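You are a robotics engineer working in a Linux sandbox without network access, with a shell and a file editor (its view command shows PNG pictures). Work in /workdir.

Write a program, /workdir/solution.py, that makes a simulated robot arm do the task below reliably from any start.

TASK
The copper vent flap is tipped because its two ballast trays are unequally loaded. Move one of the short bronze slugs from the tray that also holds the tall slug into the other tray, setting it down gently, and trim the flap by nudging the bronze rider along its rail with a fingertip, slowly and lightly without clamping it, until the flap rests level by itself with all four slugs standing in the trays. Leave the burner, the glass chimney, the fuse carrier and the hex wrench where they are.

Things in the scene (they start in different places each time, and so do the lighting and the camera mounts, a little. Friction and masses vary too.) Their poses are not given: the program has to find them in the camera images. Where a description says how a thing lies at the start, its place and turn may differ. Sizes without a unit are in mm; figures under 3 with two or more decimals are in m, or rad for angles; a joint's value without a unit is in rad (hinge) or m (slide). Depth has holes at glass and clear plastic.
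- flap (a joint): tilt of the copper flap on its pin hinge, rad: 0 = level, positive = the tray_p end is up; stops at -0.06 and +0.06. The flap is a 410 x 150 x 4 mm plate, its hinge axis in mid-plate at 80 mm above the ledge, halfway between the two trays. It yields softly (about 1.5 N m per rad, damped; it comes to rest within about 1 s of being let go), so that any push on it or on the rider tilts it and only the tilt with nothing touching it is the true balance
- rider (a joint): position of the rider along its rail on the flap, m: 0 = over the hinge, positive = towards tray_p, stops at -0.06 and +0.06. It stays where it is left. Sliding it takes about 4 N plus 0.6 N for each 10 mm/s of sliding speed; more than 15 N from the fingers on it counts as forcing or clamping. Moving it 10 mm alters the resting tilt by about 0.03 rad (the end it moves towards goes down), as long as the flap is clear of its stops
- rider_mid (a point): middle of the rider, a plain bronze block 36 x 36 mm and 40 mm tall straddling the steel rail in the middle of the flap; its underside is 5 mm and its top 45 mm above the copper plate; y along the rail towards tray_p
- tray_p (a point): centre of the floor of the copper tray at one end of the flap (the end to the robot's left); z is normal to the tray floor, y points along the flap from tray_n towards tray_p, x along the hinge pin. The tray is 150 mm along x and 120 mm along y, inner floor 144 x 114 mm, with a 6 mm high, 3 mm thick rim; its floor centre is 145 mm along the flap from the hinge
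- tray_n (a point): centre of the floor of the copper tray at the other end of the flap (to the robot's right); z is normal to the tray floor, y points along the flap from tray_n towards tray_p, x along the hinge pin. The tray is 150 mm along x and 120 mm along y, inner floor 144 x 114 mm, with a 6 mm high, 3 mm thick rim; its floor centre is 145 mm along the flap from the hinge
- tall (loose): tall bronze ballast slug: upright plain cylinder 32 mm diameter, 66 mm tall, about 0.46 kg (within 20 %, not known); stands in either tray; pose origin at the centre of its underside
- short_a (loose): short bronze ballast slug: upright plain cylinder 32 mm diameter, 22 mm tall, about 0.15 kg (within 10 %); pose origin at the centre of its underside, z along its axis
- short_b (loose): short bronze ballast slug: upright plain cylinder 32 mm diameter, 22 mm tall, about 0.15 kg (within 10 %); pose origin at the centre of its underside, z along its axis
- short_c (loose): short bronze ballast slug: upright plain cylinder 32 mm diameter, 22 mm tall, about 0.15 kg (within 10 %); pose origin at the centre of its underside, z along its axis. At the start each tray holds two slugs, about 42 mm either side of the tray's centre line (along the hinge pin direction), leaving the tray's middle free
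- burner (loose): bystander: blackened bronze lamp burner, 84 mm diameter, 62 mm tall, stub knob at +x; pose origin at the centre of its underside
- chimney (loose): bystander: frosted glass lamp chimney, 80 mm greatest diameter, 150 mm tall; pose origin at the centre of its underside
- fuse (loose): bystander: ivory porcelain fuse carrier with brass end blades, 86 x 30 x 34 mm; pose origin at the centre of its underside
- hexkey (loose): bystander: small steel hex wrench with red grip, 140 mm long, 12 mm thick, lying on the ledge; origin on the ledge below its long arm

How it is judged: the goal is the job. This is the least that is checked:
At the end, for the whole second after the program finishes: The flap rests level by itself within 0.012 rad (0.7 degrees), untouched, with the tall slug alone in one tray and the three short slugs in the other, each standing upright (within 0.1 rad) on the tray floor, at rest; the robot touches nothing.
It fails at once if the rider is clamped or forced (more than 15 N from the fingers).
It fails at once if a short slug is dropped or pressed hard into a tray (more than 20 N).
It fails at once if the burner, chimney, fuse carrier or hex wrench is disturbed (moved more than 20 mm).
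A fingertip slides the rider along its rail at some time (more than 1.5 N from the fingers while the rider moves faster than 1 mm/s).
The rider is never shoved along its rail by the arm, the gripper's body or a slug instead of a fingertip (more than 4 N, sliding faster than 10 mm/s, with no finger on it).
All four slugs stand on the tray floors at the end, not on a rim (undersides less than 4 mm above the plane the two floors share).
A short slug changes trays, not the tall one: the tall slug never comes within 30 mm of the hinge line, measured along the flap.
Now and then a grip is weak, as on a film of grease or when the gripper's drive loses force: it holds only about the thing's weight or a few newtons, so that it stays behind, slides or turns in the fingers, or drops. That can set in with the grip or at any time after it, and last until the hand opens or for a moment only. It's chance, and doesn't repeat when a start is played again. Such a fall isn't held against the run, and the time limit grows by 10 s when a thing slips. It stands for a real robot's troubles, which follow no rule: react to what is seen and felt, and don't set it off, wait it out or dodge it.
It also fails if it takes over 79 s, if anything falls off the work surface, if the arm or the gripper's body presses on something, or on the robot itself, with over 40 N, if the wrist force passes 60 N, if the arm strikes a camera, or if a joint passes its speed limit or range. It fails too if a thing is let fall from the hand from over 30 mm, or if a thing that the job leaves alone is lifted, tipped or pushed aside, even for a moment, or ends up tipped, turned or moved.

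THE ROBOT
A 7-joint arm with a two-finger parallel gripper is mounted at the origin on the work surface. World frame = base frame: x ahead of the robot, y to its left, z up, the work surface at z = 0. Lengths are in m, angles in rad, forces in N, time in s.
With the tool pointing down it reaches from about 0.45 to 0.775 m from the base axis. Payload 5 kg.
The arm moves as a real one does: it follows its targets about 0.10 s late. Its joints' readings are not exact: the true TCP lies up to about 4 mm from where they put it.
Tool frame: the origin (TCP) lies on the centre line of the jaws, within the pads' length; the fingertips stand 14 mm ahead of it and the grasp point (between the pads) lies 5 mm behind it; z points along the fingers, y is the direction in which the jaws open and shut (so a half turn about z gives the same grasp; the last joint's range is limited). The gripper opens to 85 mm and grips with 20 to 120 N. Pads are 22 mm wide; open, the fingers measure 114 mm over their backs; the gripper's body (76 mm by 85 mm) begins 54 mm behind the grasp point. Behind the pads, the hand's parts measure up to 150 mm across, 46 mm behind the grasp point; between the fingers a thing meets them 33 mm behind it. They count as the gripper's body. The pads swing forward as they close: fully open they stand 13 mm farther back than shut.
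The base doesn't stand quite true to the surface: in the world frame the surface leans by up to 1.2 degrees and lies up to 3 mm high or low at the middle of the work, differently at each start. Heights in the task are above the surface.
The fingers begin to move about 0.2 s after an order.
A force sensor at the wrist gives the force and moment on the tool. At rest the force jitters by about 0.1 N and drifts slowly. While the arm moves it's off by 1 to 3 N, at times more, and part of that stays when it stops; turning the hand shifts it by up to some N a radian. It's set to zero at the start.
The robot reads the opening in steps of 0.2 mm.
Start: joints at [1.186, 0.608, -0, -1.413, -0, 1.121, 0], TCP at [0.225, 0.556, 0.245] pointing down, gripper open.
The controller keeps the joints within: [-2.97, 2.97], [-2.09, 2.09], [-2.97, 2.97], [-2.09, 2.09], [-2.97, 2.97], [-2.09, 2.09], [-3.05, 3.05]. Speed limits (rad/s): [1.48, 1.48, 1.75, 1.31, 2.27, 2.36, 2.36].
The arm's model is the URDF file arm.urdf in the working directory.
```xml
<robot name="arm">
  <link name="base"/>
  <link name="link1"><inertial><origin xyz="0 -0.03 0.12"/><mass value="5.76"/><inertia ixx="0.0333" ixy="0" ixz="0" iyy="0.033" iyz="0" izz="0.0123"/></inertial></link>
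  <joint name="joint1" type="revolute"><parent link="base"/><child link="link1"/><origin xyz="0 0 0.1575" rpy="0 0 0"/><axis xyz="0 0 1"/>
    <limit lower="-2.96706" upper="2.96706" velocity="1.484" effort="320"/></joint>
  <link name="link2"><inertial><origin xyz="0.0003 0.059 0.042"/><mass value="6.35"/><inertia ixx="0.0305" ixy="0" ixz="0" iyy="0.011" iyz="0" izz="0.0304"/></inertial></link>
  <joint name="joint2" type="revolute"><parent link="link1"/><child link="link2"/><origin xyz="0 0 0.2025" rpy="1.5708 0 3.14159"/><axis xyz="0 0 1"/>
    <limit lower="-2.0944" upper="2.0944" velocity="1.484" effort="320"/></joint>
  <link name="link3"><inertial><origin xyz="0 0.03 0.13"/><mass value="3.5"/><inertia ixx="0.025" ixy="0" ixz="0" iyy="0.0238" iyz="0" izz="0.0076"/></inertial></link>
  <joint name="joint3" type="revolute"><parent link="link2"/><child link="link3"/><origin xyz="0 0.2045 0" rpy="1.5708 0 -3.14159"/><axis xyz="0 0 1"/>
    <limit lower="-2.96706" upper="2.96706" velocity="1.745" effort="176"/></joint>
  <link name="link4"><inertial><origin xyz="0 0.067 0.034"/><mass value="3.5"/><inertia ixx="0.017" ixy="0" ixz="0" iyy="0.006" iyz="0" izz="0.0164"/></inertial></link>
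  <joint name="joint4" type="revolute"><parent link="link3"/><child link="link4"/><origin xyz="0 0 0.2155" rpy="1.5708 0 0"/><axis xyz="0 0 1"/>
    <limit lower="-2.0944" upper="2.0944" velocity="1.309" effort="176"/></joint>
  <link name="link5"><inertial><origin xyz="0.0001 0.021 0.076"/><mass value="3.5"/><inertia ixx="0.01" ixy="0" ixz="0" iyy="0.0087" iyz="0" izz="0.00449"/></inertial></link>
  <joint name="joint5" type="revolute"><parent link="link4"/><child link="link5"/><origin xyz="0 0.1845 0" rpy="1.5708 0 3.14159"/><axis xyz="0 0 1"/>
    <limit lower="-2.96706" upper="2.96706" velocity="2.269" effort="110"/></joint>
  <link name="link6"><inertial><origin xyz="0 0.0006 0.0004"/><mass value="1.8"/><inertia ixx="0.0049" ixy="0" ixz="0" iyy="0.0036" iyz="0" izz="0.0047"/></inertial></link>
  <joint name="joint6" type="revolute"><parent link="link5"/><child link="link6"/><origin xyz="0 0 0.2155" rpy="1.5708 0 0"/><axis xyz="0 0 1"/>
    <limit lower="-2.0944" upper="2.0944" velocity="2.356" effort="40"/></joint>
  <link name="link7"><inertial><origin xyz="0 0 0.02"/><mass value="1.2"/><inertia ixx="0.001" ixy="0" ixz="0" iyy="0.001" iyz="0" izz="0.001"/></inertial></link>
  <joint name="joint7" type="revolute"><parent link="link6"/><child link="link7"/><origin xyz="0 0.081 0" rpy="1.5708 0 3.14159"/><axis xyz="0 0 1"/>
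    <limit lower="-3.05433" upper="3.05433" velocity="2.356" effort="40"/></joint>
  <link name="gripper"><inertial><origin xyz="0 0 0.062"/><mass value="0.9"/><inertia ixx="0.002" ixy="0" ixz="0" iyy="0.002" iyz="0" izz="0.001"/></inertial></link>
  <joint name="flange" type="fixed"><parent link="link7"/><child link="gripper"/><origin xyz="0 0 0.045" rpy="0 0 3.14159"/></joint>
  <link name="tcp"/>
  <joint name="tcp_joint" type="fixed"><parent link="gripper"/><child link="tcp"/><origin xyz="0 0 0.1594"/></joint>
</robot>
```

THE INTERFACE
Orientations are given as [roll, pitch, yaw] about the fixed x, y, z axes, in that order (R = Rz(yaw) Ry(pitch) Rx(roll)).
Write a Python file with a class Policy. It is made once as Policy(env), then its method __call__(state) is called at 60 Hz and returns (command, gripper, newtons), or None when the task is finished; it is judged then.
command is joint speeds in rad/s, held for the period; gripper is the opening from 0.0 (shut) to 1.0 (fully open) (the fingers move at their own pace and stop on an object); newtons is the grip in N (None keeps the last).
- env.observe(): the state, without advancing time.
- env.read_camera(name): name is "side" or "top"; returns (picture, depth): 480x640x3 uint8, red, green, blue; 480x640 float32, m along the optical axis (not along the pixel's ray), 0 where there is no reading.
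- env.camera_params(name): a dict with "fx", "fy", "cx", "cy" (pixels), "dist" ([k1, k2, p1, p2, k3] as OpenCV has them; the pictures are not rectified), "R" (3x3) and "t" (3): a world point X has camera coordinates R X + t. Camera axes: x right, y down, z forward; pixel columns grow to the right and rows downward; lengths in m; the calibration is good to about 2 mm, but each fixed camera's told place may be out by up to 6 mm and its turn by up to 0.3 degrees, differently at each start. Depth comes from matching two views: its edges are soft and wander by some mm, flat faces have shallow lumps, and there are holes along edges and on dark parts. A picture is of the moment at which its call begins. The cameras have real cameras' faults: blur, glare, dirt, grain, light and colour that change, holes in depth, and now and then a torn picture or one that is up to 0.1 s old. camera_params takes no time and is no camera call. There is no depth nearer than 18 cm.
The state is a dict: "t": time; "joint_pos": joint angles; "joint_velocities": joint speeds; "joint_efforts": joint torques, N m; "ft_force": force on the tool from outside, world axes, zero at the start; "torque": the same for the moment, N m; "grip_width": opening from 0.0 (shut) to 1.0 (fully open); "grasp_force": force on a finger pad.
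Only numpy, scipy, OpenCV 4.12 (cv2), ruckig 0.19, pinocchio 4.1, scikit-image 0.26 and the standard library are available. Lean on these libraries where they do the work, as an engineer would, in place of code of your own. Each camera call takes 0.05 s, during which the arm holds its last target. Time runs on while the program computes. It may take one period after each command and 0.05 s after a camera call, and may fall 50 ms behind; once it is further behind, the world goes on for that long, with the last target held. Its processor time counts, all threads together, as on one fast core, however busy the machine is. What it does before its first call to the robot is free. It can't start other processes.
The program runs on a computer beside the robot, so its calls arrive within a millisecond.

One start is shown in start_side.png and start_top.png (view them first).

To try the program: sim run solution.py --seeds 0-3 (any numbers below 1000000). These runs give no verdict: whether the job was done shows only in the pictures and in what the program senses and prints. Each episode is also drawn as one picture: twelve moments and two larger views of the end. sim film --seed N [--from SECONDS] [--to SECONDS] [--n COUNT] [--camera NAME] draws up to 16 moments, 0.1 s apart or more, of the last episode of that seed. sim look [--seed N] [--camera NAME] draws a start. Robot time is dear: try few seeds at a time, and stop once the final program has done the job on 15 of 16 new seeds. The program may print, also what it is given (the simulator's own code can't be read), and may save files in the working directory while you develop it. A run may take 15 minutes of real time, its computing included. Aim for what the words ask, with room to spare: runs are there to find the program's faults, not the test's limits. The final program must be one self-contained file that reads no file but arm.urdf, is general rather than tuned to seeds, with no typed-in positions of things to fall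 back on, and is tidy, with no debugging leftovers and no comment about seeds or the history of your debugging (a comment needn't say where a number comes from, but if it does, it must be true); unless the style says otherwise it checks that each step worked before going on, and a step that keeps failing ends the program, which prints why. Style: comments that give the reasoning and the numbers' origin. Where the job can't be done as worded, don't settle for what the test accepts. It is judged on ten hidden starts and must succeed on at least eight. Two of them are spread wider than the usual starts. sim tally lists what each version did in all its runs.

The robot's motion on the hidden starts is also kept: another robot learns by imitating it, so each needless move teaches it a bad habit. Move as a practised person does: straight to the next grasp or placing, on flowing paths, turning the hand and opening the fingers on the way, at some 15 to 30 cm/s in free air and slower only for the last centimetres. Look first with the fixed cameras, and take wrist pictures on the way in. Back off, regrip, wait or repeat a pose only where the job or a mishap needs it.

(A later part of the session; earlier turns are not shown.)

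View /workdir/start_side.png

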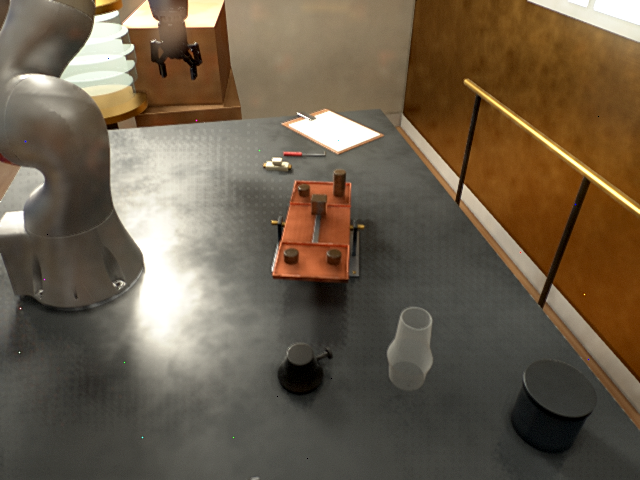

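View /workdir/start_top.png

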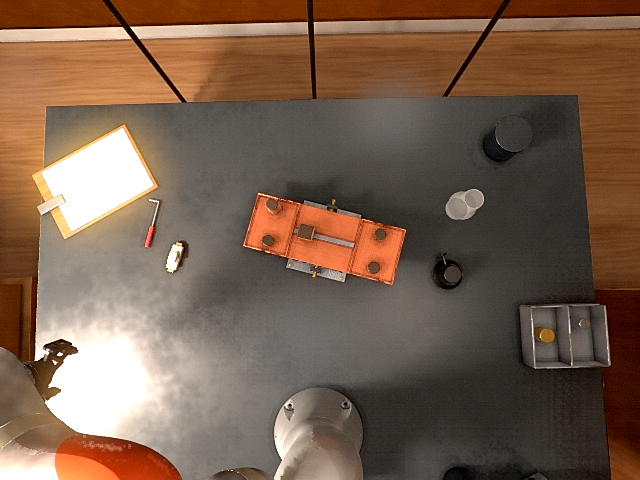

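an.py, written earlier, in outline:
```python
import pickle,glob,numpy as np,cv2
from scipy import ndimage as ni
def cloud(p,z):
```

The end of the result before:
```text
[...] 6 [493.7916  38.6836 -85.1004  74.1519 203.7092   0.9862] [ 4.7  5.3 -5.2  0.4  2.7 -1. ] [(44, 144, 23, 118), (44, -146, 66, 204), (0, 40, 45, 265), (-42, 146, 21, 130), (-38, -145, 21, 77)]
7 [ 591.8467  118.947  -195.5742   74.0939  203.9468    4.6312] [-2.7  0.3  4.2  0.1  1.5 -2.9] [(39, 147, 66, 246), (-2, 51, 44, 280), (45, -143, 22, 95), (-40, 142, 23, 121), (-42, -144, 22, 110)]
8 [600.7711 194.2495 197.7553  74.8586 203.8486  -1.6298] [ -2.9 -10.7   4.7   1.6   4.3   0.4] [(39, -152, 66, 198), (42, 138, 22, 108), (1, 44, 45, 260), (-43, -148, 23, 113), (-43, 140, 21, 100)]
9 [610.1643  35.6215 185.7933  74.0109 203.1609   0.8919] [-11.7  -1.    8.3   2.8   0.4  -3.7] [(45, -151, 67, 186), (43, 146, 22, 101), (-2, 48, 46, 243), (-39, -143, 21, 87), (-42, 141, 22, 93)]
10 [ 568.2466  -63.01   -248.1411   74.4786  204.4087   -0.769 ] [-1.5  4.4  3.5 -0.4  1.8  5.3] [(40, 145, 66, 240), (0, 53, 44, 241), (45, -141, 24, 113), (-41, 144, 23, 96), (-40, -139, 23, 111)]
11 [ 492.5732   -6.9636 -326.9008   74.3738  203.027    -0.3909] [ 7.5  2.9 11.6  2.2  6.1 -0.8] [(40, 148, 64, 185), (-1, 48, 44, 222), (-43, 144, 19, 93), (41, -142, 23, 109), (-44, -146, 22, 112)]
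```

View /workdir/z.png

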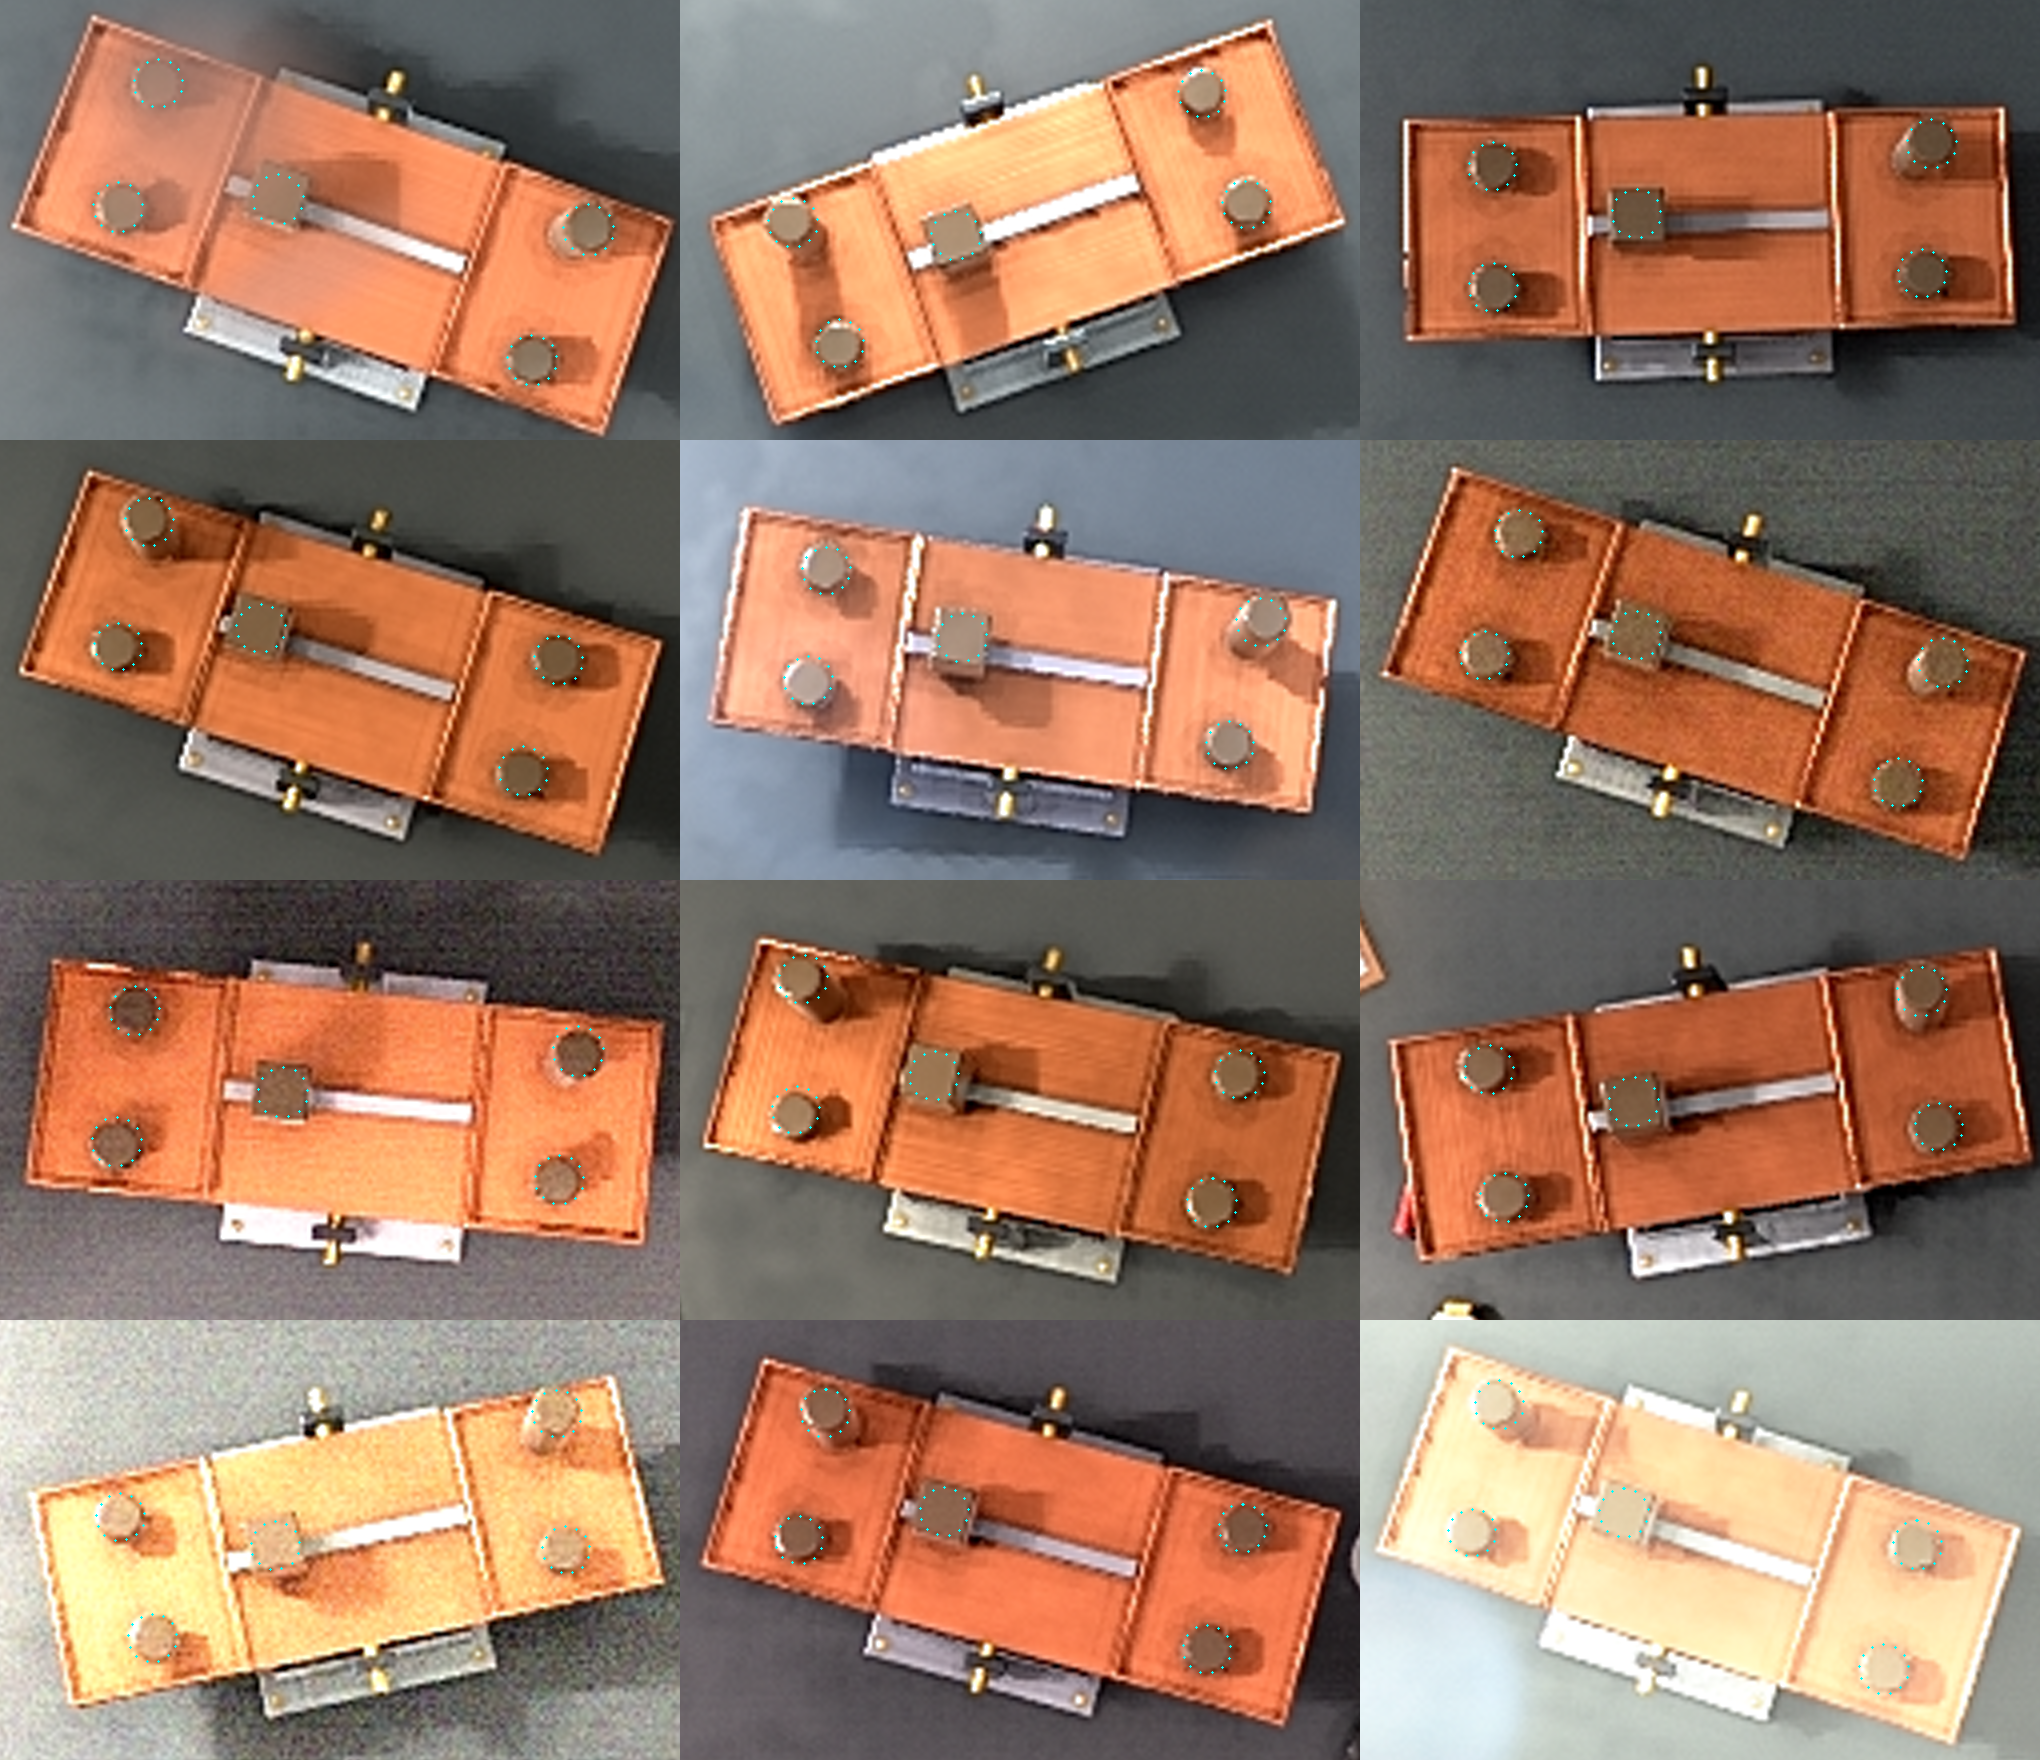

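```bash
cd /workdir; cat > solution.py <<'E'
"""Balance the vent flap: move one short slug across, then trim with the rider.

Everything is found in depth pictures, because glare can wash the colours out completely.
Positions are kept in the hinge frame: origin in the middle of the hinge axis, x along the pin,
y along the level flap towards tray_p, z normal to the ledge.  Units are m, rad, N and s.
"""
import os
from dataclasses import dataclass

import cv2
import numpy as np
import pinocchio as pin
from ruckig import InputParameter, Ruckig, Trajectory
from scipy import ndimage
from scipy.optimize import least_squares
from scipy.spatial.transform import Rotation

DT = 1 / 60

# Sizes and masses from the task description.
HINGE_HEIGHT = 0.080
PLATE_HALF = np.array([0.075, 0.205])
PLATE_TOP = 0.002                          # the hinge axis lies in the middle of the 4 mm plate
TILT_STOP = 0.06
TRAY_Y = 0.145
TRAY_FLOOR_HALF = np.array([0.072, 0.057])
SLUG_RADIUS = 0.016
SHORT_HEIGHT, TALL_HEIGHT, RIDER_TOP = 0.022, 0.066, 0.045
SHORT_MASS, TALL_MASS = 0.15, 0.46
RIDER_HALF = 0.018
RIDER_STOP = 0.06
TILT_PER_METRE = 3.0                       # 0.03 rad for 10 mm of rider travel
RIDER_MASS = 1.5 * TILT_PER_METRE / 9.81   # follows from the hinge's 1.5 N m per rad
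FULL_OPENING = 0.085
ARM_LAG = 0.10

# Motion.
FREE_SPEED, CARRY_SPEED = 0.30, 0.20
ACCELERATION, JERK = 0.8, 6.0
GRIP_FORCE = 30.0
PICK_OPENING = 0.060
TIP_ABOVE_FLOOR = 0.007
RIDER_OPENING = 0.064
PUSH_HEIGHT = 0.027
PUSH_SPEED = 0.020
LEVEL_ENOUGH = 0.004


class Failure(Exception):
    """A step could not be done; the message says why."""


def rotation(axis, angle):
    return Rotation.from_euler(axis, angle).as_matrix()


def on_flap(x, y, height, tilt):
    """Hinge-frame position of the point `height` above the plate at (x, y)."""
    return rotation("x", tilt) @ [x, y, PLATE_TOP + height]


def fit_plane(points, tolerances):
    """Coefficients of z = a x + b y + c, refitted to ever closer points."""
    design = np.c_[points[:, :2], np.ones(len(points))]
    plane = np.array([0, 0, np.median(points[:, 2])])
    for tolerance in tolerances:
        near = abs(design @ plane - points[:, 2]) < tolerance
        plane = np.linalg.lstsq(design[near], points[near, 2], rcond=None)[0]
    return plane


def mean_depth(frames):
    """Average of depth frames; NaN where none of them has a reading."""
    count = sum((frame > 0).astype(np.float32) for frame in frames)
    return sum(frames) / np.where(count > 0, count, np.nan)


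def disc(radius):
    return cv2.getStructuringElement(cv2.MORPH_ELLIPSE, (2 * radius + 1,) * 2)


def morph(mask, operation, radius):
    return cv2.morphologyEx(mask.astype(np.uint8), operation, disc(radius)) > 0


@dataclass
class Thing:
    """Something standing on the plate: its place on the flap and the height of its top."""
    x: float
    y: float
    height: float


class Camera:
    """A fixed depth camera.

    Each camera keeps its own estimate of the hinge frame, so that the error in its told pose
    drops out of whatever it measures relative to the flap.
    """

    def __init__(self, env, name):
        self.env, self.name = env, name
        told = env.camera_params(name)
        matrix = np.array([[told["fx"], 0, told["cx"]], [0, told["fy"], told["cy"]], [0, 0, 1]])
        pixels = np.dstack(np.meshgrid(np.arange(640.0), np.arange(480.0))).reshape(-1, 1, 2)
        rays = cv2.undistortPoints(pixels, matrix, np.asarray(told["dist"])).reshape(480, 640, 2)
        self.world_rays = (np.dstack([rays, np.ones((480, 640))]) @ told["R"]).astype(np.float32)
        self.world_origin = -np.asarray(told["R"]).T @ told["t"]
        self.hinge = self.window = self.rays = self.origin = None

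    def read(self):
        return self.env.read_camera(self.name)[1]

    def find_flap(self, depth, guess=None):
        """Set the hinge frame from the ledge's plane and the plate's outline."""
        points = self.world_origin + self.world_rays * depth[..., None]
        x, y, z = points.transpose(2, 0, 1)
        reach = np.hypot(x, y)
        ahead = (x > 0.25) & (reach < 0.95)
        ledge = fit_plane(points[ahead & (abs(z) < 0.03)][::5], (0.02, 0.008, 0.004, 0.004))
        height = z - ledge[0] * x - ledge[1] * y - ledge[2]

        raised = ahead & (height > 0.045) & (height < 0.18)
        labels, count = ndimage.label(morph(morph(raised, cv2.MORPH_CLOSE, 1), cv2.MORPH_OPEN, 2))
        if count == 0:
            raise Failure(f"the {self.name} camera shows no flap")
        level = abs(height - HINGE_HEIGHT) < 0.018
        blob = labels == 1 + np.argmax(np.bincount(labels[level], minlength=count + 1)[1:])
        blob = ndimage.binary_fill_holes(blob)
        plate = fit_plane(points[morph(blob, cv2.MORPH_ERODE, 4) & np.isfinite(z)],
                          (0.02, 0.01, 0.006, 0.004, 0.003))

        def onto_plate(mask):
            normal, rays = np.array([-plate[0], -plate[1], 1]), self.world_rays[mask]
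            along = (plate[2] + 0.002 - self.world_origin @ normal) / (rays @ normal)
            return (self.world_origin + rays * along[:, None])[:, :2]

        if guess is None:
            body = onto_plate(morph(blob, cv2.MORPH_OPEN, 7))
            spread = np.linalg.eigh(np.cov(body.T))[1][:, 1]
            guess = [*body.mean(axis=0), np.arctan(-spread[0] / spread[1])]
        outline = onto_plate(blob & ~morph(blob, cv2.MORPH_ERODE, 1))

        def off_rectangle(p):
            local = (outline - p[:2]) @ rotation("z", p[2])[:2, :2]
            return (abs(local) - p[3:]).max(axis=1)

        fit = least_squares(off_rectangle, [*guess, *PLATE_HALF], loss="cauchy", f_scale=0.002).x
        if abs(fit[3:] - PLATE_HALF).max() > 0.012:
            raise Failure(f"what the {self.name} camera shows is not the size of the flap")

        up = np.array([-ledge[0], -ledge[1], 1])
        up /= np.linalg.norm(up)
        across = np.cross([-np.sin(fit[2]), np.cos(fit[2]), 0], up)
        across /= np.linalg.norm(across)
        centre = np.array([*fit[:2], ledge @ [*fit[:2], 1] + HINGE_HEIGHT])
        self.hinge = pin.SE3(np.c_[across, np.cross(up, across), up], centre)

        rows, columns = np.nonzero(blob)
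        self.window = np.s_[max(rows.min() - 60, 0):rows.max() + 60,
                            max(columns.min() - 60, 0):columns.max() + 60]
        self.rays = self.world_rays[self.window] @ self.hinge.rotation
        self.origin = self.hinge.actInv(self.world_origin)
        return fit[:3]

    def points(self, depth, tilt=0.0):
        """Image of 3-D points around the flap, in a frame that tilts with it."""
        return (self.origin + self.rays * depth[self.window][..., None]) @ rotation("x", tilt)

    def plate_samples(self, depth):
        """(y, z) in the hinge frame of the pixels that show bare plate."""
        x, y, z = self.points(depth).transpose(2, 0, 1)
        z = z - PLATE_TOP
        inside = (abs(x) < 0.064) & (abs(y) < 0.192) & (abs(z) < 0.02)
        tilts = np.linspace(-0.07, 0.07, 29)
        votes = np.exp(-((z[inside] - tilts[:, None] * y[inside]) / 0.003) ** 2).sum(axis=1)
        off = z - tilts[np.argmax(votes)] * y
        foreign = morph(abs(off) > 0.006, cv2.MORPH_OPEN, 1) | morph(np.isnan(z), cv2.MORPH_OPEN, 1)
        rail = (abs(x) < 0.013) & (abs(y) < 0.09)
        rim = abs(abs(y) - 0.087) < 0.009
        bare = inside & (abs(off) < 0.007) & ~morph(foreign, cv2.MORPH_DILATE, 3) & ~rail & ~rim
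        return y[bare], z[bare]

    def things(self, depth, tilt):
        """Everything that stands on the plate."""
        x, y, z = self.points(depth, tilt).transpose(2, 0, 1)
        z = z - PLATE_TOP
        raised = (z > 0.011) & (z < 0.08) & (abs(x) < 0.08) & (abs(y) < 0.21)
        labels, count = ndimage.label(morph(raised, cv2.MORPH_OPEN, 1))
        found = []
        for label in range(1, count + 1):
            blob = labels == label
            if blob.sum() >= 30:
                height = np.percentile(z[blob], 90)
                top = blob & (z > height - 0.009)
                found.append(Thing(x[top].mean(), y[top].mean(), height))
        return found


class Arm:
    """Kinematics.  Joint 3 stays at zero, which keeps the elbow up and makes the solution unique."""
    MOVING = [0, 1, 3, 4, 5, 6]

    def __init__(self):
        here = os.path.join(os.path.dirname(os.path.abspath(__file__)), "arm.urdf")
        self.model = pin.buildModelFromUrdf(here if os.path.exists(here) else "arm.urdf")
        self.data = self.model.createData()
        self.tcp = self.model.getFrameId("tcp")

    def pose(self, q):
        pin.framesForwardKinematics(self.model, self.data, q)
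        return self.data.oMf[self.tcp].copy()

    def solve(self, goal, q):
        """Joint angles near q that put the TCP at `goal`, or None if it is out of reach."""
        q = q.copy()
        for _ in range(30):
            error = pin.log6(self.pose(q).actInv(goal)).vector
            if np.linalg.norm(error) < 1e-6:
                return q if np.all(abs(q) < self.model.upperPositionLimit - 0.015) else None
            jacobian = pin.computeFrameJacobian(self.model, self.data, q, self.tcp)
            step = np.linalg.solve(jacobian[:, self.MOVING], error)
            q[self.MOVING] += step * min(1, 0.4 / abs(step).max())
        return None


class Path:
    """A polyline whose corners are rounded off by parabolas, addressed by distance along it."""

    def __init__(self, corners, rounding):
        corners = np.array(corners, float)
        points, s = [corners[0]], np.linspace(0, 1, 40)[:, None]
        for before, corner, after, cut in zip(corners, corners[1:], corners[2:], rounding):
            a, b = (corner + (end - corner) * min(0.5, cut / (np.linalg.norm(end - corner) + 1e-9))
                    for end in (before, after))
            points.extend((1 - s) ** 2 * a + 2 * s * (1 - s) * corner + s ** 2 * b)
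        self.points = np.array([*points, corners[-1]])
        self.distance = np.r_[0, np.cumsum(np.linalg.norm(np.diff(self.points, axis=0), axis=1))]
        self.length = self.distance[-1]

    def at(self, distance):
        return np.array([np.interp(distance, self.distance, axis) for axis in self.points.T])


def progress(stages):
    """Jerk-limited distance at each tick, for stages of (end distance, top speed, end speed)."""
    request, samples, time = InputParameter(1), [], DT
    request.current_position, request.current_velocity = [0.0], [0.0]
    request.max_acceleration, request.max_jerk = [ACCELERATION], [JERK]
    for end, speed, end_speed in stages:
        request.target_position, request.target_velocity = [end], [end_speed]
        request.max_velocity = [speed]
        trajectory = Trajectory(1)
        Ruckig(1).calculate(request, trajectory)
        while time < trajectory.duration:
            samples.append(trajectory.at_time(time)[0][0])
            time += DT
        time -= trajectory.duration
        request.current_position, request.current_velocity = [end], [end_speed]
    return [*samples, stages[-1][0]]


def tip_reach(opening):
    """How far the fingertips stand ahead of the TCP: 14 mm shut, 13 mm less fully open."""
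    return 0.014 - 0.013 * (opening / FULL_OPENING) ** 2.5


def hand_down(tilt=0.0, yaw=0.0, lean=0.0):
    """Tool orientation in the hinge frame: square to a flap at `tilt`, jaws along it at yaw 0."""
    return rotation("x", tilt) @ rotation("z", yaw) @ rotation("y", np.pi + lean)


class Policy:
    def __init__(self, env):
        self.arm = Arm()
        self.top, self.side = Camera(env, "top"), Camera(env, "side")
        self.state = env.observe()
        self.q = np.array(self.state["joint_pos"], float)      # the joint target as commanded
        self.opening = FULL_OPENING
        self.hinge = None
        self.job = self.run()

    def __call__(self, state):
        self.state = state
        try:
            return next(self.job), self.opening / FULL_OPENING, GRIP_FORCE
        except StopIteration:
            return None
        except Failure as failure:
            print(f"Giving up: {failure}")
            return None

    # ---- Moving.  These are generators that yield one set of joint speeds for each tick. ----

    def hand(self):
        return self.hinge.actInv(self.arm.pose(self.q))

    def force(self):
        return self.hinge.rotation.T @ self.state["ft_force"]

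    def width(self):
        return self.state["grip_width"] * FULL_OPENING

    def wait(self, seconds):
        for _ in range(round(seconds / DT)):
            yield np.zeros(7)

    def step_to(self, position, orientation):
        q = self.arm.solve(self.hinge * pin.SE3(orientation, position), self.q)
        if q is None:
            raise Failure("the path leaves the arm's reach")
        speeds = (q - self.q) / DT
        speeds /= max(1, (abs(speeds) / (0.8 * self.arm.model.velocityLimit)).max())
        self.q += speeds * DT
        return speeds

    def move(self, corners, rounding=(), orientation=None, speed=FREE_SPEED, creep=None,
             turn=(0.0, 0.8), stop=None):
        start = self.hand()
        path = Path([start.translation, *corners], rounding)
        swing = np.zeros(3) if orientation is None else pin.log3(start.rotation.T @ orientation)
        stages = [(path.length, speed, 0.0)]
        if creep:
            stages = [(path.length - creep[0], speed, creep[1]), (path.length, creep[1], 0.0)]
        speeds = np.zeros(7)
        for distance in progress(stages):
            if stop and stop(path.length - distance):
                yield from self.brake(speeds)
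                return True
            share = np.clip((distance / path.length - turn[0]) / (turn[1] - turn[0]), 0, 1)
            share = share * share * (3 - 2 * share)
            speeds = self.step_to(path.at(distance), start.rotation @ pin.exp3(share * swing))
            yield speeds
        return False

    def brake(self, speeds):
        for share in (0.6, 0.3):
            self.q += share * speeds * DT
            yield share * speeds

    # ---- Looking ----

    def pictures(self, count):
        frames = [(self.top.read(), self.side.read()) for _ in range(count)]
        return [mean_depth(one_camera) for one_camera in zip(*frames)]

    def tilt_in(self, depths):
        moment = inertia = 0
        for camera, depth, weight in zip((self.top, self.side), depths, (1, 0.25)):
            y, z = camera.plate_samples(depth)
            moment += weight * y @ z
            inertia += weight * y @ y
        return moment / inertia

    def survey(self):
        depths = self.pictures(3)
        self.side.find_flap(depths[1], self.top.find_flap(depths[0]))
        self.hinge = pin.SE3.Interpolate(self.top.hinge, self.side.hinge, 0.5)
        centre = self.hinge.translation.copy()
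        lean = self.hinge.rotation[:2, 2] @ (centre[:2] - [0.6, 0])
        centre[2] -= 0.5 * (centre[2] + lean - HINGE_HEIGHT)
        self.hinge.translation = centre
        tilt = self.tilt_in(depths)
        return tilt, self.top.things(depths[0], tilt)

    # ---- The job ----

    def run(self):
        tilt, things = self.survey()
        print("survey", self.hinge.translation, tilt, things)
        things.sort(key=lambda thing: thing.height)
        *shorts, rider, tall = things
        slug = next(s for s in shorts if s.y * tall.y > 0)
        others = [s for s in shorts if s is not slug]
        side = -np.sign(tall.y)

        grip = TIP_ABOVE_FLOOR + tip_reach(2 * SLUG_RADIUS)
        grasp = on_flap(slug.x, slug.y, grip, tilt)
        above = on_flap(slug.x, slug.y, 0.13, tilt)
        a, b = (self.hinge.act(p) for p in (self.hand().translation, above))
        mid = (a + b) / 2
        mid[:2] *= 1.08 * (np.hypot(*a[:2]) + np.hypot(*b[:2])) / 2 / np.hypot(*mid[:2])
        self.opening = PICK_OPENING
        yield from self.move([self.hinge.actInv(mid), above, grasp], [0.3, 0.07], hand_down(tilt),
                             creep=(0.015, 0.06))
        self.opening = 0.0
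        for _ in range(90):
            yield np.zeros(7)
            if self.state["grasp_force"] > 15:
                break
        yield from self.wait(0.1)
        print("grasp", self.state["t"], self.width(), self.state["grasp_force"])

        spot = Thing(np.mean([s.x for s in others]), side * TRAY_Y, SHORT_HEIGHT)
        balance = -(TALL_MASS * tall.y + SHORT_MASS * sum(s.y for s in [*others, spot])) / RIDER_MASS
        end_tilt = np.clip(TILT_PER_METRE * (balance - rider.y), -TILT_STOP, TILT_STOP)
        z = PLATE_TOP + 0.037 + grip
        lane = np.sign(slug.x) * 0.048
        low = on_flap(spot.x, spot.y, grip, -side * TILT_STOP)
        low[2] -= 0.006
        corners = [[*grasp[:2], z], [lane, rider.y - side * 0.06, z], [lane, rider.y + side * 0.06, z],
                   [*low[:2], z], low]
        creep = z - 0.012 - low[2]
        history = []

        def touched(left):
            history.append(self.force()[2])
            return left < creep - 0.004 and history[-1] > 4.0

        yield from self.move(corners, [0.02, 0.03, 0.03, 0.012], hand_down(end_tilt), CARRY_SPEED,
                             creep=(creep, 0.02), turn=(0.1, 0.8), stop=touched)
        print("placed", self.state["t"], self.hand().translation, low, self.force())
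        self.opening = RIDER_OPENING
        yield from self.wait(0.5)

        z = 0.08
        here = self.hand().translation
        at = np.array([0, rider.y - 0.035 * end_tilt, PUSH_HEIGHT + tip_reach(RIDER_OPENING)])
        yield from self.move([[*here[:2], z], [*at[:2], z], at], [0.025, 0.02], hand_down(),
                             CARRY_SPEED, creep=(0.015, 0.06))
        position = rider.y
        for attempt in range(5):
            yield from self.wait(0.8 if attempt else 0.1)
            tilt = self.tilt_in(self.pictures(4))
            print("tilt", self.state["t"], tilt, position, balance)
            if abs(tilt) < LEVEL_ENOUGH:
                break
            shift = tilt / TILT_PER_METRE
            if abs(tilt) > 0.054:
                shift = np.sign(tilt) * max(0.03, np.sign(tilt) * (balance - position) - 0.005)
            d = np.sign(shift)
            position += shift
            at[1] = position + d * (self.width() / 2 - RIDER_HALF + PUSH_HEIGHT * TILT_STOP)
            yield from self.move([at], speed=PUSH_SPEED)
            yield from self.wait(0.1)
            yield from self.move([at - [0, d * 0.009, 0]], speed=0.04)
        here = self.hand().translation
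        yield from self.move([here + [0, 0, 0.06]])
        yield from self.wait(0.3)
        print("final", self.tilt_in(self.pictures(4)))
E
cat > devtail.py <<'E'

import pickle as _p
_Base = Policy
class _Env:
    def __init__(s, env, log): s.e, s.log = env, log
    def __getattr__(s, k): return getattr(s.e, k)
    def read_camera(s, n):
        t = s.e.observe()['t']; r = s.e.read_camera(n); s.log['cam'].append((t, n, r[0], r[1])); return r
class Policy(_Base):
    def __init__(s, env):
        s.log = {'cam': [], 'st': [], 'par': {n: env.camera_params(n) for n in ('top', 'side')}}
        super().__init__(_Env(env, s.log))
    def __call__(s, st):
        try: r = super().__call__(st)
        except Exception:
            import traceback; print(traceback.format_exc()); r = None
        s.log['st'].append((st, s.q.copy(), s.opening))
        if r is None:
            s.log['hinge'] = s.hinge.homogeneous if s.hinge is not None else None
            name = 'log/%06d.pkl' % int(abs(s.log['par']['top']['t'][0]) * 1e6)
            _p.dump(s.log, open('/workdir/' + name, 'wb')); print(name, 'end', st['t'])
        return r
E
mkdir -p log
cat > off.py <<'E'
from an import *
import solution as S,time
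class Env:
    def __init__(s,d): s.d=d;s.i={'top':0,'side':0}
    def camera_params(s,n): return s.d['par'][n]
    def observe(s): return s.d['st']
    def read_camera(s,n): s.i[n]+=1; return s.d[n][s.i[n]%4]
if __name__=='__main__':
  for d in D:
    p=S.Policy(Env(d));t=time.time();tilt,th=p.survey()
    print('%.2fs'%(time.time()-t),p.hinge.translation,p.side.hinge.translation-p.top.hinge.translation,round(tilt,4),[tuple(int(1e3*v) for v in (a.x,a.y,a.height)) for a in th])
E
OMP_NUM_THREADS=1 python3 off.py
```

```text
0.08s [ 0.5202 -0.0174  0.0816] [-0.0075 -0.0072  0.0008] 0.0594 [(44, 147, 21), (-3, 46, 45), (-41, 143, 23), (41, -144, 64), (-45, -143, 22)]
0.07s [ 0.6153 -0.0098  0.0785] [ 0.0059 -0.0122 -0.0082] -0.0564 [(39, -141, 23), (-41, -143, 22), (39, 142, 65), (0, 45, 45), (-39, 142, 21)]
0.07s [0.5723 0.0002 0.0778] [ 0.0025  0.0055 -0.0102] 0.0589 [(37, -142, 66), (39, 144, 24), (0, 50, 46), (-40, -140, 23), (-41, 146, 22)]
0.07s [ 0.5409 -0.0789  0.0806] [-0.0002 -0.0044  0.006 ] -0.0609 [(41, 140, 66), (-1, 51, 43), (-38, 142, 23), (40, -143, 21), (-37, -141, 23)]
0.08s [ 0.64   -0.0174  0.0797] [-0.0018 -0.0026  0.005 ] 0.0634 [(37, 143, 21), (35, -144, 64), (0, 46, 42), (-38, 143, 21), (-40, -141, 24)]
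0.08s [0.5745 0.0482 0.0826] [-0.0026  0.0029 -0.0079] 0.0593 [(42, 146, 22), (-1, 49, 44), (-41, 142, 21), (39, -145, 62), (-39, -144, 21)]
0.08s [0.496  0.0415 0.0814] [ 0.0041  0.0051 -0.0014] 0.0587 [(43, 145, 23), (42, -142, 66), (0, 41, 46), (-42, 147, 21), (-37, -143, 21)]
0.08s [0.5907 0.1192 0.0836] [-0.0023  0.0008 -0.0029] -0.0604 [(40, 144, 65), (-1, 48, 44), (45, -144, 21), (-39, 141, 23), (-41, -145, 22)]
0.08s [0.5993 0.1892 0.0786] [-0.0027 -0.0105 -0.0001] 0.0601 [(39, -148, 66), (42, 140, 23), (1, 46, 46), (-43, -146, 23), (-43, 141, 21)]
0.08s [0.6042 0.0348 0.0791] [-0.0115 -0.0015 -0.0035] 0.0618 [(44, -148, 66), (42, 147, 21), (-2, 50, 45), (-38, -141, 21), (-42, 142, 22)]
0.08s [ 0.5676 -0.0609  0.0806] [-0.0016  0.0043  0.0052] -0.0596 [(38, 141, 66), (0, 51, 44), (44, -143, 23), (-41, 142, 23), (-40, -141, 23)]
0.08s [ 0.4964 -0.0055  0.0792] [ 0.0075  0.0029 -0.001 ] -0.0618 [(40, 144, 63), (0, 45, 44), (-42, 143, 19), (40, -143, 22), (-44, -146, 22)]
```

```bash
cd /workdir; cat solution.py devtail.py > dev.py; sim run dev.py --seeds 0-1; ls pics log
```

```text
seed 0: ran (4.32 s, 0.15 s of it while the program computed)
  peaks (forces smoothed over 0.04 s; joint_speed as a share of its limit): {'wrist_N': 5.0, 'joint_speed': 0.71}
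  printed:
    survey [ 0.52021769 -0.01763422  0.08156759] 0.05892427483137321 [Thing(x=np.float64(0.04468318986699604), y=np.float64(0.14821561782192347), height=np.float64(0.022251916823018393)), Thing(x=np.float64(-0.0018108285141400812), y=np.float64(0.046626168044708295), height=np.float64(0.04504689086687077)), Thing(x=np.float64(-0.040357298372539596), y=np.float64(0.14321906529412973), height=np.float64(0.0235930757252046)), Thing(x=np.float64(0.04240933121751206), y=np.float64(-0.14474239467417174), height=np.float64(0.06387324166890188)), Thing(x=np.float64(-0.044773249941969934), y=np.float64(-0.142716596882194), height=np.float64(0.021595524101379077))]
    Giving up: the path leaves the arm's reach
    log/022746.pkl end 3.0167
seed 1: ran (3.61 s, 0.11 s of it while the program computed)
  peaks (forces smoothed over 0.04 s; joint_speed as a share of its limit): {'wrist_N': 6.35, 'joint_speed': 0.8}
  printed:
    survey [ 0.6149058  -0.00947815  0.07843844] -0.05589842780432742 [Thing(x=np.float64(0.04053164506226098), y=np.float64(-0.14280309093676197), height=np.float64(0.023147737014335017)), Thing(x=np.float64(-0.039172089047795754), y=np.float64(-0.1447476662982275), height=np.float64(0.021587754777899457)), Thing(x=np.float64(0.039654183994505064), y=np.float64(0.14221930312407313), height=np.float64(0.06455321235913994)), Thing(x=np.float64(-0.000656944628228876), y=np.float64(0.04688693209203949), height=np.float64(0.04439110300056767)), Thing(x=np.float64(-0.038509592205620946), y=np.float64(0.14459077423647676), height=np.float64(0.02250105955490361))]
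    Giving up: the path leaves the arm's reach
    log/000684.pkl end 2.3083
seed 0 drawn, picture: /workdir/pics/film_14_0.png
seed 1 drawn, picture: /workdir/pics/film_14_1.png
2 run
log:
000684.pkl
022746.pkl

pics:
film_14_0.png
film_14_1.png
```

```bash
cd /workdir; cat > t.py <<'E'
import pickle,numpy as np,solution as S
np.set_printoptions(precision=4,suppress=True,linewidth=170)
L=pickle.load(open('log/000684.pkl','rb'));A=S.Arm()
for st,q,o in L['st'][::6]+L['st'][-5:]: print('%.2f'%st['t'],q,A.pose(q).translation,A.pose(st['joint_pos']).translation,st['ft_force'])
E
python3 t.py
```

```text
0.06 [ 1.186   0.6078  0.     -1.4132  0.      1.1206 -0.    ] [0.2252 0.5561 0.2453] [0.2252 0.5561 0.2453] [ 0.0834 -0.0126  0.0737]
0.51 [ 1.1834  0.6074  0.     -1.4142  0.      1.12   -0.0027] [0.2266 0.5553 0.2452] [0.2253 0.5561 0.2453] [-0.1567  0.3244  0.1317]
0.61 [ 1.1702  0.6055  0.     -1.4191  0.0001  1.1171 -0.0181] [0.2334 0.5512 0.2446] [0.2268 0.5552 0.2452] [-1.1811  1.015  -0.2027]
0.71 [ 1.1436  0.6025  0.     -1.4274  0.0003  1.1121 -0.0584] [0.2471 0.5429 0.2434] [0.2332 0.5513 0.2446] [-1.3326  0.9464 -0.992 ]
0.81 [ 1.1034  0.6     0.     -1.4365  0.0012  1.1064 -0.1406] [0.2675 0.5306 0.2416] [0.2463 0.5434 0.2435] [-1.3866  0.6781  0.3163]
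0.91 [ 1.0537  0.6004  0.     -1.442   0.0025  1.1026 -0.2728] [0.2924 0.5155 0.2394] [0.2661 0.5316 0.2417] [-1.4684  1.6943 -0.9062]
1.01 [ 1.0027  0.6046  0.     -1.4413  0.0037  1.1022 -0.4395] [0.318  0.5    0.2372] [0.2904 0.5169 0.2396] [-0.8407 -0.3826  0.8734]
1.11 [ 0.9533  0.6124  0.     -1.4344  0.0043  1.1053 -0.6267] [0.343  0.4849 0.235 ] [0.3159 0.5015 0.2374] [-1.0924  0.361  -0.7961]
1.21 [ 0.9087  0.6205  0.     -1.4264  0.004   1.1094 -0.8152] [0.3653 0.4703 0.233 ] [0.3408 0.4864 0.2352] [ 0.8261  0.5154 -1.6307]
1.31 [ 0.8672  0.6266  0.     -1.4216  0.0026  1.1125 -1.0037] [0.3852 0.455  0.231 ] [0.3634 0.4716 0.2332] [-0.2058  0.814   1.7108]
1.41 [ 0.8277  0.6307  0.     -1.4201  0.0001  1.114  -1.1921] [0.4031 0.4388 0.2292] [0.3835 0.4563 0.2312] [ 1.6997  0.9078 -0.2439]
1.51 [ 0.7896  0.6326  0.     -1.4222 -0.0035  1.1137 -1.3806] [0.4194 0.4217 0.2273] [0.4016 0.4402 0.2293] [0.2865 0.8705 0.2297]
1.61 [ 0.752   0.6323  0.     -1.428  -0.0079  1.1112 -1.5691] [0.4342 0.4034 0.2255] [0.418  0.4231 0.2275] [-0.7977  3.4853 -1.5754]
1.71 [ 0.7144  0.6298  0.     -1.4376 -0.0132  1.1063 -1.7576] [0.4478 0.384  0.2236] [0.433  0.4049 0.2256] [-0.5687  0.1823 -0.932 ]
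1.81 [ 0.6761  0.625   0.     -1.4512 -0.019   1.0988 -1.9461] [0.4603 0.3631 0.2218] [0.4467 0.3856 0.2238] [-0.2336  2.2749  1.4176]
1.91 [ 0.6362  0.6179  0.     -1.4688 -0.0252  1.0886 -2.1345] [0.4717 0.3405 0.2199] [0.4593 0.3648 0.2219] [1.1073 1.9498 1.098 ]
2.01 [ 0.5937  0.6084  0.     -1.4906 -0.0317  1.0756 -2.323 ] [0.4821 0.3157 0.2179] [0.4708 0.3423 0.22  ] [ 0.3109  0.8621 -0.4746]
2.11 [ 0.5469  0.5968  0.     -1.5163 -0.0383  1.0597 -2.5115] [0.4916 0.2882 0.2158] [0.4813 0.3177 0.2181] [-0.6922  1.9855 -0.4537]
2.21 [ 0.4934  0.5842  0.     -1.5446 -0.0449  1.0415 -2.7   ] [0.501  0.2569 0.2135] [0.491  0.2903 0.216 ] [ 1.3078  3.6242 -1.0277]
2.31 [ 0.4401  0.5735  0.     -1.5692 -0.0502  1.0245 -2.857 ] [0.5092 0.2262 0.2113] [0.5005 0.2592 0.2137] [1.5096 2.1083 1.3921]
2.24 [ 0.4733  0.5799  0.     -1.5543 -0.047   1.0349 -2.7628] [0.5042 0.2453 0.2127] [0.4942 0.2805 0.2153] [ 2.3495  2.9095 -1.145 ]
2.26 [ 0.4627  0.5777  0.     -1.5592 -0.0481  1.0315 -2.7942] [0.5059 0.2392 0.2122] [0.4957 0.2754 0.2149] [ 2.0375  2.9591 -0.0315]
2.27 [ 0.4516  0.5756  0.     -1.5642 -0.0491  1.0281 -2.8256] [0.5075 0.2328 0.2118] [0.4973 0.2702 0.2145] [1.9215 2.4692 1.3074]
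2.29 [ 0.4401  0.5735  0.     -1.5692 -0.0502  1.0245 -2.857 ] [0.5092 0.2262 0.2113] [0.4989 0.2647 0.2141] [1.6135 2.4012 1.3377]
2.31 [ 0.4401  0.5735  0.     -1.5692 -0.0502  1.0245 -2.857 ] [0.5092 0.2262 0.2113] [0.5005 0.2592 0.2137] [1.5096 2.1083 1.3921]
```

```bash
cd /workdir; sed -i 's/rotation("y", np.pi + lean)/rotation("y", lean) @ rotation("x", np.pi)/; s/print("survey".*/print("survey", tilt)/' solution.py; cat solution.py devtail.py > dev.py; sim run dev.py --seeds 0-1
```

```text
seed 0: stopped at 19.88 s: the program stopped with an error, or used up its computing time (19.88 s)
  peaks (forces smoothed over 0.04 s; joint_speed as a share of its limit): {'wrist_N': 57.84, 'joint_speed': 0.5}
  printed:
    Traceback (most recent call last):
      File "/workdir/dev.py", line 461, in __call__
        _p.dump(s.log, open('/workdir/' + name, 'wb')); print(name, 'end', st['t'])
        ~~~~~~~^^^^^^^^^^^^^^^^^^^^^^^^^^^^^^^^^^^^^^^
    OSError: [Errno 27] File too large
    survey 0.060009745362873686
    grasp 4.4667 0.030508430913348948 28.924876218661666
    placed 8.4167 [0.00246489 0.14605034 0.01088176] [0.00246512 0.14605046 0.00713536] [-7.82620885 -4.70291095 39.72614398]
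    tilt 10.5667 -0.06151187199541671 0.047325574821100544 0.0026876578152229685
    tilt 15.2667 -0.03272840021903318 0.007687657815222966 0.0026876578152229685
    tilt 18.0833 0.0018986248880991136 -0.0032218089244547606 0.0026876578152229685
    final 0.0022433720503016556
seed 1: stopped at 19.83 s: the program stopped with an error, or used up its computing time (19.83 s, 0.12 s of it while the program computed)
  peaks (forces smoothed over 0.04 s; joint_speed as a share of its limit): {'wrist_N': 33.14, 'joint_speed': 0.45}
  printed:
    Traceback (most recent call last):
      File "/workdir/dev.py", line 461, in __call__
        _p.dump(s.log, open('/workdir/' + name, 'wb')); print(name, 'end', st['t'])
        ~~~~~~~^^^^^^^^^^^^^^^^^^^^^^^^^^^^^^^^^^^^^^^
    OSError: [Errno 27] File too large
    survey -0.05637204764654697
    grasp 3.85 0.03035117096018735 29.102908484637737
    placed 7.35 [-5.08981202e-05 -1.46050341e-01  1.89521915e-02] [-5.07079294e-05 -1.46050461e-01  7.13536468e-03] [-3.85755202  1.49759912 25.26642764]
    tilt 9.9667 -0.056317738563112014 0.04761468740031012 -0.0026371190342739602
    tilt 14.9333 -0.04980650949078594 0.0023628809657260386 -0.0026371190342739602
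    tilt 18.0333 0.0028080806959237714 -0.014239288864535942 -0.0026371190342739602
    final 0.0003336822934027252
seed 0 drawn, picture: /workdir/pics/film_16_0.png
seed 1 drawn, picture: /workdir/pics/film_16_1.png
2 run
```

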